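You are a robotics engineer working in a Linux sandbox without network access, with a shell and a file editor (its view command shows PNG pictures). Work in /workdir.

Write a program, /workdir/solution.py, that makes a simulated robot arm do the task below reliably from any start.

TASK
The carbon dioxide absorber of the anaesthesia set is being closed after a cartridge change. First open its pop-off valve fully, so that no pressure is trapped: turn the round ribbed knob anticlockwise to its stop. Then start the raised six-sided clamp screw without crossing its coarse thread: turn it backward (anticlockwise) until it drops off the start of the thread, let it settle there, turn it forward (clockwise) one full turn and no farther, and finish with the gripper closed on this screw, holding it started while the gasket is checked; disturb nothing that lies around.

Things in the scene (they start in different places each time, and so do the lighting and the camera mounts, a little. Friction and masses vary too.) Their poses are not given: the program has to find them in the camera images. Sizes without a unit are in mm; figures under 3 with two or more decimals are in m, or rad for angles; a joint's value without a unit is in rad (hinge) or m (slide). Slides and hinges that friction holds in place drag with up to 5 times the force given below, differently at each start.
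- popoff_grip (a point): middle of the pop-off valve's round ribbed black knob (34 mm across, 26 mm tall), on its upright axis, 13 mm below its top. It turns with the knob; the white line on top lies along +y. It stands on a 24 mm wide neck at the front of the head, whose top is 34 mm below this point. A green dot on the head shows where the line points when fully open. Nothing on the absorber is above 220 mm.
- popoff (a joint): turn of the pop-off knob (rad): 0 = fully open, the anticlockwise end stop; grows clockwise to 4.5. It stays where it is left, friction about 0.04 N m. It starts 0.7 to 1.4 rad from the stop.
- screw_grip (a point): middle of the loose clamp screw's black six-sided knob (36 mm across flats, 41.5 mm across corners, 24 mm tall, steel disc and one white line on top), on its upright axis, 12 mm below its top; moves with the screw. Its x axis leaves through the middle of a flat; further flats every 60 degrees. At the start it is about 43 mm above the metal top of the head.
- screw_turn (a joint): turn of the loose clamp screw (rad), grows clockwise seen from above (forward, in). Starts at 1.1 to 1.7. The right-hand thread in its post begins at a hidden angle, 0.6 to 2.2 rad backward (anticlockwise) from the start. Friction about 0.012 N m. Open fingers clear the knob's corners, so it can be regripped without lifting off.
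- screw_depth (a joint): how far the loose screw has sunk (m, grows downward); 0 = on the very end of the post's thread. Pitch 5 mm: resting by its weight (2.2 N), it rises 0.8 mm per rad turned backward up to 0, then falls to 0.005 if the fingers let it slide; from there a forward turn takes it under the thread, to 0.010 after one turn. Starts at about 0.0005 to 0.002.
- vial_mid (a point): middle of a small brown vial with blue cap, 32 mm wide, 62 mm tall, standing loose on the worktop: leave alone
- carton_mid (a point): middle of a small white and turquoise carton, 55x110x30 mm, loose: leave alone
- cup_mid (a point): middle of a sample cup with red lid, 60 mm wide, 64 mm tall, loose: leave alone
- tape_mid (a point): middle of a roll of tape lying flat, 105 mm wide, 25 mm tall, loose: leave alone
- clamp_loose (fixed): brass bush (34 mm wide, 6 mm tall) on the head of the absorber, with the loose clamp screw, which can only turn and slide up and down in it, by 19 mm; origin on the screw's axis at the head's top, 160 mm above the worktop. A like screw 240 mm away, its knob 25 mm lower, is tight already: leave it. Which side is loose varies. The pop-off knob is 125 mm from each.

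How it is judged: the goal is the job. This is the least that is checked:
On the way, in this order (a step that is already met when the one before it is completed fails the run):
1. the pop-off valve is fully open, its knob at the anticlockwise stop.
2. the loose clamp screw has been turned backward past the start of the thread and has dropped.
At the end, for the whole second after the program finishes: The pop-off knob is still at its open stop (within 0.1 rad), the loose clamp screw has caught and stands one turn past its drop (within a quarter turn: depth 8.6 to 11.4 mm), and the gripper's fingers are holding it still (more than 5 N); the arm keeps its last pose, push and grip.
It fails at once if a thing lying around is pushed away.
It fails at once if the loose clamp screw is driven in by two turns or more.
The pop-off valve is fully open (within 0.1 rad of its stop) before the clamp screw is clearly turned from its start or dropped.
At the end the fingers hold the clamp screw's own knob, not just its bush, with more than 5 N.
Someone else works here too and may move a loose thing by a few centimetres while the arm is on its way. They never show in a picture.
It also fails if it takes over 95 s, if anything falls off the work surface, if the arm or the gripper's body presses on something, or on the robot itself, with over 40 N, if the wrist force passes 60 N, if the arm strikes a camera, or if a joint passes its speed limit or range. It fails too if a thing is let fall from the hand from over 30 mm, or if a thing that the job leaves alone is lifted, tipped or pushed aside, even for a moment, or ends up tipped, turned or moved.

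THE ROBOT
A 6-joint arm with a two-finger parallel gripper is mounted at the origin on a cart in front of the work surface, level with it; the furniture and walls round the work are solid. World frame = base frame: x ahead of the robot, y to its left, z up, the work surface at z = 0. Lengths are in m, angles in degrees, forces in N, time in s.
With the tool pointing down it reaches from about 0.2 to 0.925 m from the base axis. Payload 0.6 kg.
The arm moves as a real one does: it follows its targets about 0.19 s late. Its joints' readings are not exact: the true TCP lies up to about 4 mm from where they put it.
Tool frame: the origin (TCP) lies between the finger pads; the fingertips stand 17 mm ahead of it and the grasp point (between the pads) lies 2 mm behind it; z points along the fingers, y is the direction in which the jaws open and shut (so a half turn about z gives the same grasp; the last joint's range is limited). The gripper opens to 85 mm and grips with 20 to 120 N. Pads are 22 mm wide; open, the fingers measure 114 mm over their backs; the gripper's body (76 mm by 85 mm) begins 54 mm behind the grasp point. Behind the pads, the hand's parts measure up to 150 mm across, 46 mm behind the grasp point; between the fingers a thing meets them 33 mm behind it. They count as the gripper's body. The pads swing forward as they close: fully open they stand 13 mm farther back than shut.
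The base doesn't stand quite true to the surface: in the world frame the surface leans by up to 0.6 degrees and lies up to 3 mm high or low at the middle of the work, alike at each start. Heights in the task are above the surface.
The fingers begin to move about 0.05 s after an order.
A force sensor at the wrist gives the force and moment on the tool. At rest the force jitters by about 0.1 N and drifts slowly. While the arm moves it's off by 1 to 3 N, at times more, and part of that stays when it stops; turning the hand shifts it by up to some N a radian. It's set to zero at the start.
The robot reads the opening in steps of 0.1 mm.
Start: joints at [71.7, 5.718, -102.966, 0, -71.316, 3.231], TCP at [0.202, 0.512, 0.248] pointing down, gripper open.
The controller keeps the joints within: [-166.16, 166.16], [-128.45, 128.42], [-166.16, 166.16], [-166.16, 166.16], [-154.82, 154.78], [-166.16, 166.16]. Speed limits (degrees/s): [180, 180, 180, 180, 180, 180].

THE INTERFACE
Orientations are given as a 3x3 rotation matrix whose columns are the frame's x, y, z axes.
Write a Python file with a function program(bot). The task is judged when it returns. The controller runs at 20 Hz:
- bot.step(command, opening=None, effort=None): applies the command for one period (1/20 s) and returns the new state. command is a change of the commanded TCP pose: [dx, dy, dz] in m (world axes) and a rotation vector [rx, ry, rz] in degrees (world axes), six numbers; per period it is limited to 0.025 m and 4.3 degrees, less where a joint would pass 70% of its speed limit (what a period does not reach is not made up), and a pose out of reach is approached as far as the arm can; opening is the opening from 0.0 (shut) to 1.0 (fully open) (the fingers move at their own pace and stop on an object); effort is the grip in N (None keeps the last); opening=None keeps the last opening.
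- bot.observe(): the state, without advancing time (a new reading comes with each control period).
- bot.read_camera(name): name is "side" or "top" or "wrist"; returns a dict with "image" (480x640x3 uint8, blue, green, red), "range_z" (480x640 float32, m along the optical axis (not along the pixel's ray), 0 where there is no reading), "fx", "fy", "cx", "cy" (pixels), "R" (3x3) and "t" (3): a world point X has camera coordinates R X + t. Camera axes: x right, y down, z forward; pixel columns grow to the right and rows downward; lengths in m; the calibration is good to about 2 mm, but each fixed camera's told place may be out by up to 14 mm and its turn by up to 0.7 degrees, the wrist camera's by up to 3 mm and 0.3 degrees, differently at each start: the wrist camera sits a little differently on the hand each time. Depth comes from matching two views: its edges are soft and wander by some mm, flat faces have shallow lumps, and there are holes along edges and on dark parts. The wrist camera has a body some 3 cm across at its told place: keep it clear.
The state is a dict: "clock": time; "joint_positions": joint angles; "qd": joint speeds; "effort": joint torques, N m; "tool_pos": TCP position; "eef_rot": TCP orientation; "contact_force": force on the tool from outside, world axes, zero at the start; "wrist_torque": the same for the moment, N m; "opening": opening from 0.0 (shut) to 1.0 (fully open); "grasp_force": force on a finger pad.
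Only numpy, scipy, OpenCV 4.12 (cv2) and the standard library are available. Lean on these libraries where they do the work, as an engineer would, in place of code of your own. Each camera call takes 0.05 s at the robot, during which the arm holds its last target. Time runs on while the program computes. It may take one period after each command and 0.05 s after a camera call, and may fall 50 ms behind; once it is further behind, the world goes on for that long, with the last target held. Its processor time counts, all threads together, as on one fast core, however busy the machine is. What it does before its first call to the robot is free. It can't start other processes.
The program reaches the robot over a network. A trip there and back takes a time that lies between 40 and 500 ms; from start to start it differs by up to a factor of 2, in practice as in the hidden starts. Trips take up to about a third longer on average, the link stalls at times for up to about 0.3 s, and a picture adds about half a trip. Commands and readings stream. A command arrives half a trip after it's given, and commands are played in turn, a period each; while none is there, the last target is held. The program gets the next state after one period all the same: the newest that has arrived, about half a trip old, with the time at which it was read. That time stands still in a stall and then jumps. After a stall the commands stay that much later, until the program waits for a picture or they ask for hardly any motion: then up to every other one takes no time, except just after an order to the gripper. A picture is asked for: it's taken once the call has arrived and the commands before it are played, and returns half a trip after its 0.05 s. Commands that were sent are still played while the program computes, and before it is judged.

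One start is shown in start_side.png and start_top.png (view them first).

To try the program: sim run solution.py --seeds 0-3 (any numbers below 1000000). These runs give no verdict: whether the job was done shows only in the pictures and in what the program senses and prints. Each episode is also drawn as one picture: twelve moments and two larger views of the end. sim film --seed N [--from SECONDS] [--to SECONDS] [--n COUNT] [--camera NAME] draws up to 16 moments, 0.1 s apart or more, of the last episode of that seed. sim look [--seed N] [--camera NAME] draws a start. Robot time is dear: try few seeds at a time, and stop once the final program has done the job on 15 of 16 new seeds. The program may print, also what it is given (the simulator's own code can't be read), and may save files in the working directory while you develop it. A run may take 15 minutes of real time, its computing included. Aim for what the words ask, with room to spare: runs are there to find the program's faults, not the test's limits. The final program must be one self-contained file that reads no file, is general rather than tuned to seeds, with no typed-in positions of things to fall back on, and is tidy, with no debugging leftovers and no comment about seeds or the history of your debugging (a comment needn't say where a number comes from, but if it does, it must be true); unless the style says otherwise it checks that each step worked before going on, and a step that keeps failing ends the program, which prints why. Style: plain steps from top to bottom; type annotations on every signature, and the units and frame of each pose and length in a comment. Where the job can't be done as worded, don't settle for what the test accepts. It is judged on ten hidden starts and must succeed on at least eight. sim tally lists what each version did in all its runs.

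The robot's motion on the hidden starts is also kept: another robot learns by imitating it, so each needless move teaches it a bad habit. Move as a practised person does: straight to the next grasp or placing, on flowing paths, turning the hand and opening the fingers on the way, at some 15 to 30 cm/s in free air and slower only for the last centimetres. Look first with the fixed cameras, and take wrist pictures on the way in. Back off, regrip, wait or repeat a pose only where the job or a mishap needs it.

View /workdir/start_side.png

View /workdir/start_top.png

```bash
cd /workdir; ls -la; sim --help; sim run --help; sim look --help; sim film --help; nproc; python3 -c "import cv2,scipy,numpy;print(cv2.__version__,scipy.__version__,numpy.__version__)"; python3 -c "import matplotlib"
```

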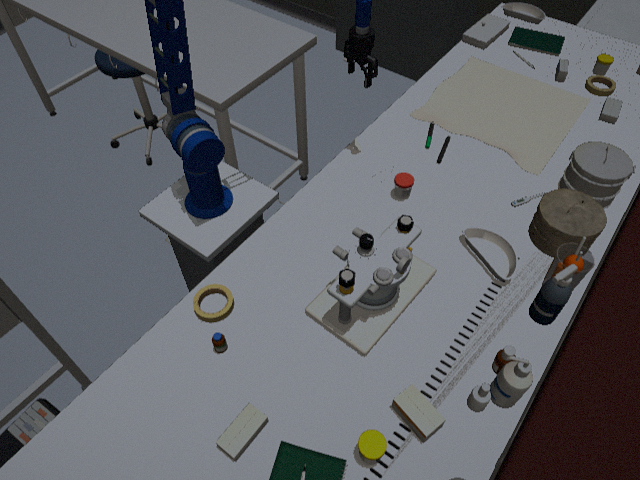

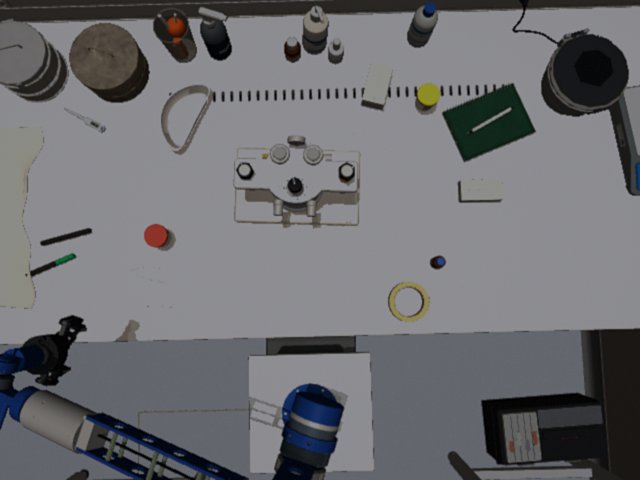

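```text
total 880
drwxr-xr-x  3 agent agent   4096 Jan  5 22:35 .
drwxr-xr-x 23 root  root    4096 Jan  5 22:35 ..
drwxr-xr-x  2 agent agent   4096 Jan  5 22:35 pics
-rw-r--r--  1 agent agent 529313 Jan  1  1970 start_side.png
-rw-r--r--  1 agent agent 352579 Jan  1  1970 start_top.png
usage: sim [-h] {run,look,film,tally} ...

positional arguments:
  {run,look,film,tally}

options:
  -h, --help            show this help message and exit
usage: sim run [-h] [--seeds SEEDS] [--film] program

positional arguments:
  program

options:
  -h, --help     show this help message and exit
  --seeds SEEDS
  --film
usage: sim look [-h] [--seed SEED] [--camera CAMERA]

options:
  -h, --help       show this help message and exit
  --seed SEED
  --camera CAMERA
usage: sim film [-h] [--seed SEED] [--from START] [--to STOP] [--n N]
                [--camera CAMERA]

options:
  -h, --help       show this help message and exit
  --seed SEED
  --from START
  --to STOP
  --n N
  --camera CAMERA
4
4.12.0 1.16.1 2.3.5
Traceback (most recent call last):
  File "<string>", line 1, in <module>
    import matplotlib
ModuleNotFoundError: No module named 'matplotlib'
```

```bash
cd /workdir; mkdir -p data; cat > probe.py <<'E'
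import numpy as np, pickle, time
def program(bot):
    s=bot.observe(); print(s)
    d={n:bot.read_camera(n) for n in ("top","side","wrist")}
    d['s']=bot.observe()
    for n in ("top","side","wrist"):
        c=d[n]; print(n,c['fx'],c['fy'],c['cx'],c['cy'],-np.array(c['R']).T@c['t'],c['R'], list(c.keys()))
    c=d['wrist']; Rt=np.array(s['eef_rot'])
    print(Rt.T@(-np.array(c['R']).T@c['t']-s['tool_pos']), Rt.T@np.array(c['R']).T, d['s']['clock'])
    pickle.dump(d,open('data/p_%d.pkl'%int(abs(d['top']['t'][0])*1e6),'wb'))
E
sim run probe.py --seeds 0-2; ls data pics; sim look --seed 3 --camera top;  sim look --seed 4 --camera top; sim tally
```

```text
seed 0: ran (1.82 s)
  peaks (forces smoothed over 0.04 s; joint_speed as a share of its limit): {'wrist_N': 0.02, 'joint_speed': 0.0}
  printed:
    {'clock': 0.0, 'joint_positions': array([ 7.16995974e+01,  5.71871605e+00, -1.03041838e+02,  3.57472623e-03,
           -7.13181324e+01,  3.23105486e+00]), 'qd': array([ 0.02760665, -0.03664653, -0.12704144,  0.00240024,  0.03859722,
           -0.03972961]), 'effort': array([ 6.74706067e-02, -1.93430625e+01,  1.39325690e+01, -4.53166497e-01,
           -6.53841865e-04,  3.48442966e-03]), 'tool_pos': array([0.20162837, 0.51104442, 0.24764033]), 'eef_rot': array([[ 3.67030297e-01,  9.30208860e-01, -4.87342608e-04],
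           [ 9.30207972e-01, -3.67030620e-01, -1.28532502e-03],
           [-1.37449038e-03,  1.84232430e-05, -9.99999055e-01]]), 'contact_force': array([0., 0., 0.]), 'wrist_torque': array([-8.47528884e-05, -1.19250022e-03,  7.21355782e-04]), 'grasp_force': 0.0, 'opening': 0.9995550351288056}
    top 555.7024948815907 555.7024948815907 310.51921842591634 244.35622889172933 [ 0.32956261 -0.00185443  1.47611551] [[-0.00300734 -0.99998957 -0.00343642]
     [-0.99620018  0.00329502 -0.08703076]
     [ 0.08704117  0.00316163 -0.9961997 ]] ['image', 'range_z', 'fx', 'fy', 'cx', 'cy', 'R', 't']
    side 509.87912233106596 509.87912233106596 320.3855618326336 239.95996227367658 [ 0.92687413 -0.67991298  1.15061569] [[ 0.79582391  0.60544728 -0.00989449]
     [ 0.461501   -0.61703202 -0.63740749]
     [-0.39202185  0.50269781 -0.77046336]] ['image', 'range_z', 'fx', 'fy', 'cx', 'cy', 'R', 't']
    wrist 436.902836659064 436.902836659064 316.95017830340186 247.3302046727802 [0.2354337  0.57113631 0.37431267] [[ 9.30395744e-01 -3.66556380e-01 -4.25381015e-04]
     [-3.52944742e-01 -8.96158701e-01  2.68941615e-01]
     [-9.89634734e-02 -2.50071998e-01 -9.63156388e-01]] ['image', 'range_z', 'fx', 'fy', 'cx', 'cy', 'R', 't']
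    [ 0.06813143  0.00939279 -0.12676594] [[ 5.10344136e-04 -9.63525039e-01 -2.67617710e-01]
     [ 9.99999772e-01  6.10311666e-04 -2.90364015e-04]
     [ 4.43103209e-04 -2.67617500e-01  9.63525131e-01]] 0.4833
seed 1: ran (1.74 s)
  peaks (forces smoothed over 0.04 s; joint_speed as a share of its limit): {'wrist_N': 0.02, 'joint_speed': 0.0}
  printed:
    {'clock': 0.0, 'joint_positions': array([ 7.16997988e+01,  5.71890063e+00, -1.03042119e+02,  3.37424651e-03,
           -7.13180755e+01,  3.23158760e+00]), 'qd': array([-0.02804037,  0.00258074, -0.11517289,  0.0325421 ,  0.1934455 ,
            0.03048414]), 'effort': array([ 6.93550984e-02, -1.93544580e+01,  1.39368700e+01, -4.51875943e-01,
            8.94910813e-03,  8.10091879e-03]), 'tool_pos': array([0.20162687, 0.51104302, 0.24763624]), 'eef_rot': array([[ 3.67034631e-01,  9.30207151e-01, -4.86430111e-04],
           [ 9.30206252e-01, -3.67034952e-01, -1.29313777e-03],
           [-1.38142285e-03,  2.21460140e-05, -9.99999046e-01]]), 'contact_force': array([0., 0., 0.]), 'wrist_torque': array([0.01382176, 0.00921397, 0.00520819]), 'grasp_force': 0.0, 'opening': 0.9995550351288056}
    top 555.7024948815907 555.7024948815907 310.51921842591634 244.35622889172933 [ 0.31948918 -0.00947707  1.46520462] [[-0.01898886 -0.99980949 -0.00451776]
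     [-0.99779517  0.01923763 -0.06351945]
     [ 0.06359426  0.00330164 -0.99797038]] ['image', 'range_z', 'fx', 'fy', 'cx', 'cy', 'R', 't']
    side 509.87912233106596 509.87912233106596 320.3855618326336 239.95996227367658 [ 0.94458044 -0.67586005  1.17487056] [[ 0.77905255  0.62693871 -0.00499709]
     [ 0.49035588 -0.61425856 -0.61825362]
     [-0.39067663  0.4792017  -0.78596278]] ['image', 'range_z', 'fx', 'fy', 'cx', 'cy', 'R', 't']
    wrist 436.902836659064 436.902836659064 316.95017830340186 247.3302046727802 [0.23543684 0.57113472 0.3743138 ] [[ 9.30395777e-01 -3.66556295e-01 -4.25445173e-04]
     [-3.52944664e-01 -8.96158787e-01  2.68941429e-01]
     [-9.89634403e-02 -2.50071811e-01 -9.63156439e-01]] ['image', 'range_z', 'fx', 'fy', 'cx', 'cy', 'R', 't']
    [ 0.06813211  0.00939733 -0.12677159] [[ 5.15100497e-04 -9.63526943e-01 -2.67610846e-01]
     [ 9.99999767e-01  6.15903200e-04 -2.92734586e-04]
     [ 4.46880037e-04 -2.67610633e-01  9.63527036e-01]] 0.4167
seed 2: ran (1.93 s)
  peaks (forces smoothed over 0.04 s; joint_speed as a share of its limit): {'wrist_N': 0.02, 'joint_speed': 0.0}
  printed:
    {'clock': 0.0, 'joint_positions': array([ 7.17000699e+01,  5.71890753e+00, -1.03041990e+02,  3.55594437e-03,
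           -7.13182947e+01,  3.23174918e+00]), 'qd': array([-0.03807528, -0.04766078,  0.00471569,  0.06492502,  0.15445401,
           -0.09889974]), 'effort': array([ 6.75018253e-02, -1.93621182e+01,  1.39322294e+01, -4.53339738e-01,
            1.34689155e-04, -6.25145231e-03]), 'tool_pos': array([0.20162361, 0.51104415, 0.24763718]), 'eef_rot': array([[ 3.67033797e-01,  9.30207478e-01, -4.89804999e-04],
           [ 9.30206579e-01, -3.67034123e-01, -1.29379551e-03],
           [-1.38327340e-03,  1.92468448e-05, -9.99999043e-01]]), 'contact_force': array([0., 0., 0.]), 'wrist_torque': array([-0.00021218,  0.002008  ,  0.00151422]), 'grasp_force': 0.0, 'opening': 0.9995550351288056}
    top 555.7024948815907 555.7024948815907 310.51921842591634 244.35622889172933 [ 0.3126195  -0.02099451  1.50293319] [[-0.03058505 -0.99946047 -0.01197217]
     [-0.99562752  0.03152107 -0.08793329]
     [ 0.08826323  0.00923037 -0.99605442]] ['image', 'range_z', 'fx', 'fy', 'cx', 'cy', 'R', 't']
    side 509.87912233106596 509.87912233106596 320.3855618326336 239.95996227367658 [ 0.95188699 -0.67596891  1.17140198] [[ 0.80330555  0.59555457  0.0038663 ]
     [ 0.46069047 -0.61725557 -0.63777728]
     [-0.37744468  0.5141112  -0.77021113]] ['image', 'range_z', 'fx', 'fy', 'cx', 'cy', 'R', 't']
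    wrist 436.902836659064 436.902836659064 316.95017830340186 247.3302046727802 [0.23543968 0.57113409 0.37431424] [[ 9.30395737e-01 -3.66556397e-01 -4.25478663e-04]
     [-3.52944711e-01 -8.96158645e-01  2.68941842e-01]
     [-9.89636490e-02 -2.50072173e-01 -9.63156324e-01]] ['image', 'range_z', 'fx', 'fy', 'cx', 'cy', 'R', 't']
    [ 0.06813247  0.00940335 -0.12677125] [[ 5.14096194e-04 -9.63527324e-01 -2.67609476e-01]
     [ 9.99999769e-01  6.14168344e-04 -2.90243481e-04]
     [ 4.44014793e-04 -2.67609265e-01  9.63527417e-01]] 0.5917
3 run
data:
p_3210.pkl
p_4209.pkl
p_6571.pkl

pics:
picture: /workdir/pics/look_1.png
picture: /workdir/pics/look_2.png
version 1, probe.py: 3 runs, on seeds 0-2; peak wrist force 0 N, highest fall 0 mm, largest shift of a thing to be left alone 0 mm
The program as it stands hasn't run.
```

```bash
cd /workdir; cat > v.py <<'E'
import numpy as np, pickle, glob, cv2
def cloud(c):
    z=c['range_z']; v,u=np.indices(z.shape)
    P=np.stack([(u-c['cx'])/c['fx']*z,(v-c['cy'])/c['fy']*z,z],-1)
    return (P-c['t'])@np.array(c['R'])
def proj(c,X):
    p=np.array(c['R'])@X+c['t']; return np.array([c['fx']*p[0]/p[2]+c['cx'],c['fy']*p[1]/p[2]+c['cy']])
def hmap(c,lo=.12,hi=.24):
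    W=cloud(c); h=cv2.applyColorMap(np.clip((W[...,2]-lo)/(hi-lo)*255,0,255).astype(np.uint8),cv2.COLORMAP_TURBO); h[c['range_z']==0]=255; return h
if __name__=='__main__':
  rows=[]
  for f in sorted(glob.glob('data/p_*')):
    d=pickle.load(open(f,'rb')); r=[]
    for n in('top','side'):
        c=d[n]; u,v=proj(c,np.array([.57,0,.17])).astype(int)
        for im in (c['image'],hmap(c)):
            r.append(cv2.resize(im[v-75:v+75,u-110:u+110],None,fx=2.2,fy=2.2,interpolation=cv2.INTER_NEAREST))
    rows.append(np.hstack(r))
  cv2.imwrite('o.png',np.vstack(rows))
E
python3 v.py
```

View /workdir/o.png

View /workdir/pics/look_1.png

View /workdir/pics/look_2.png

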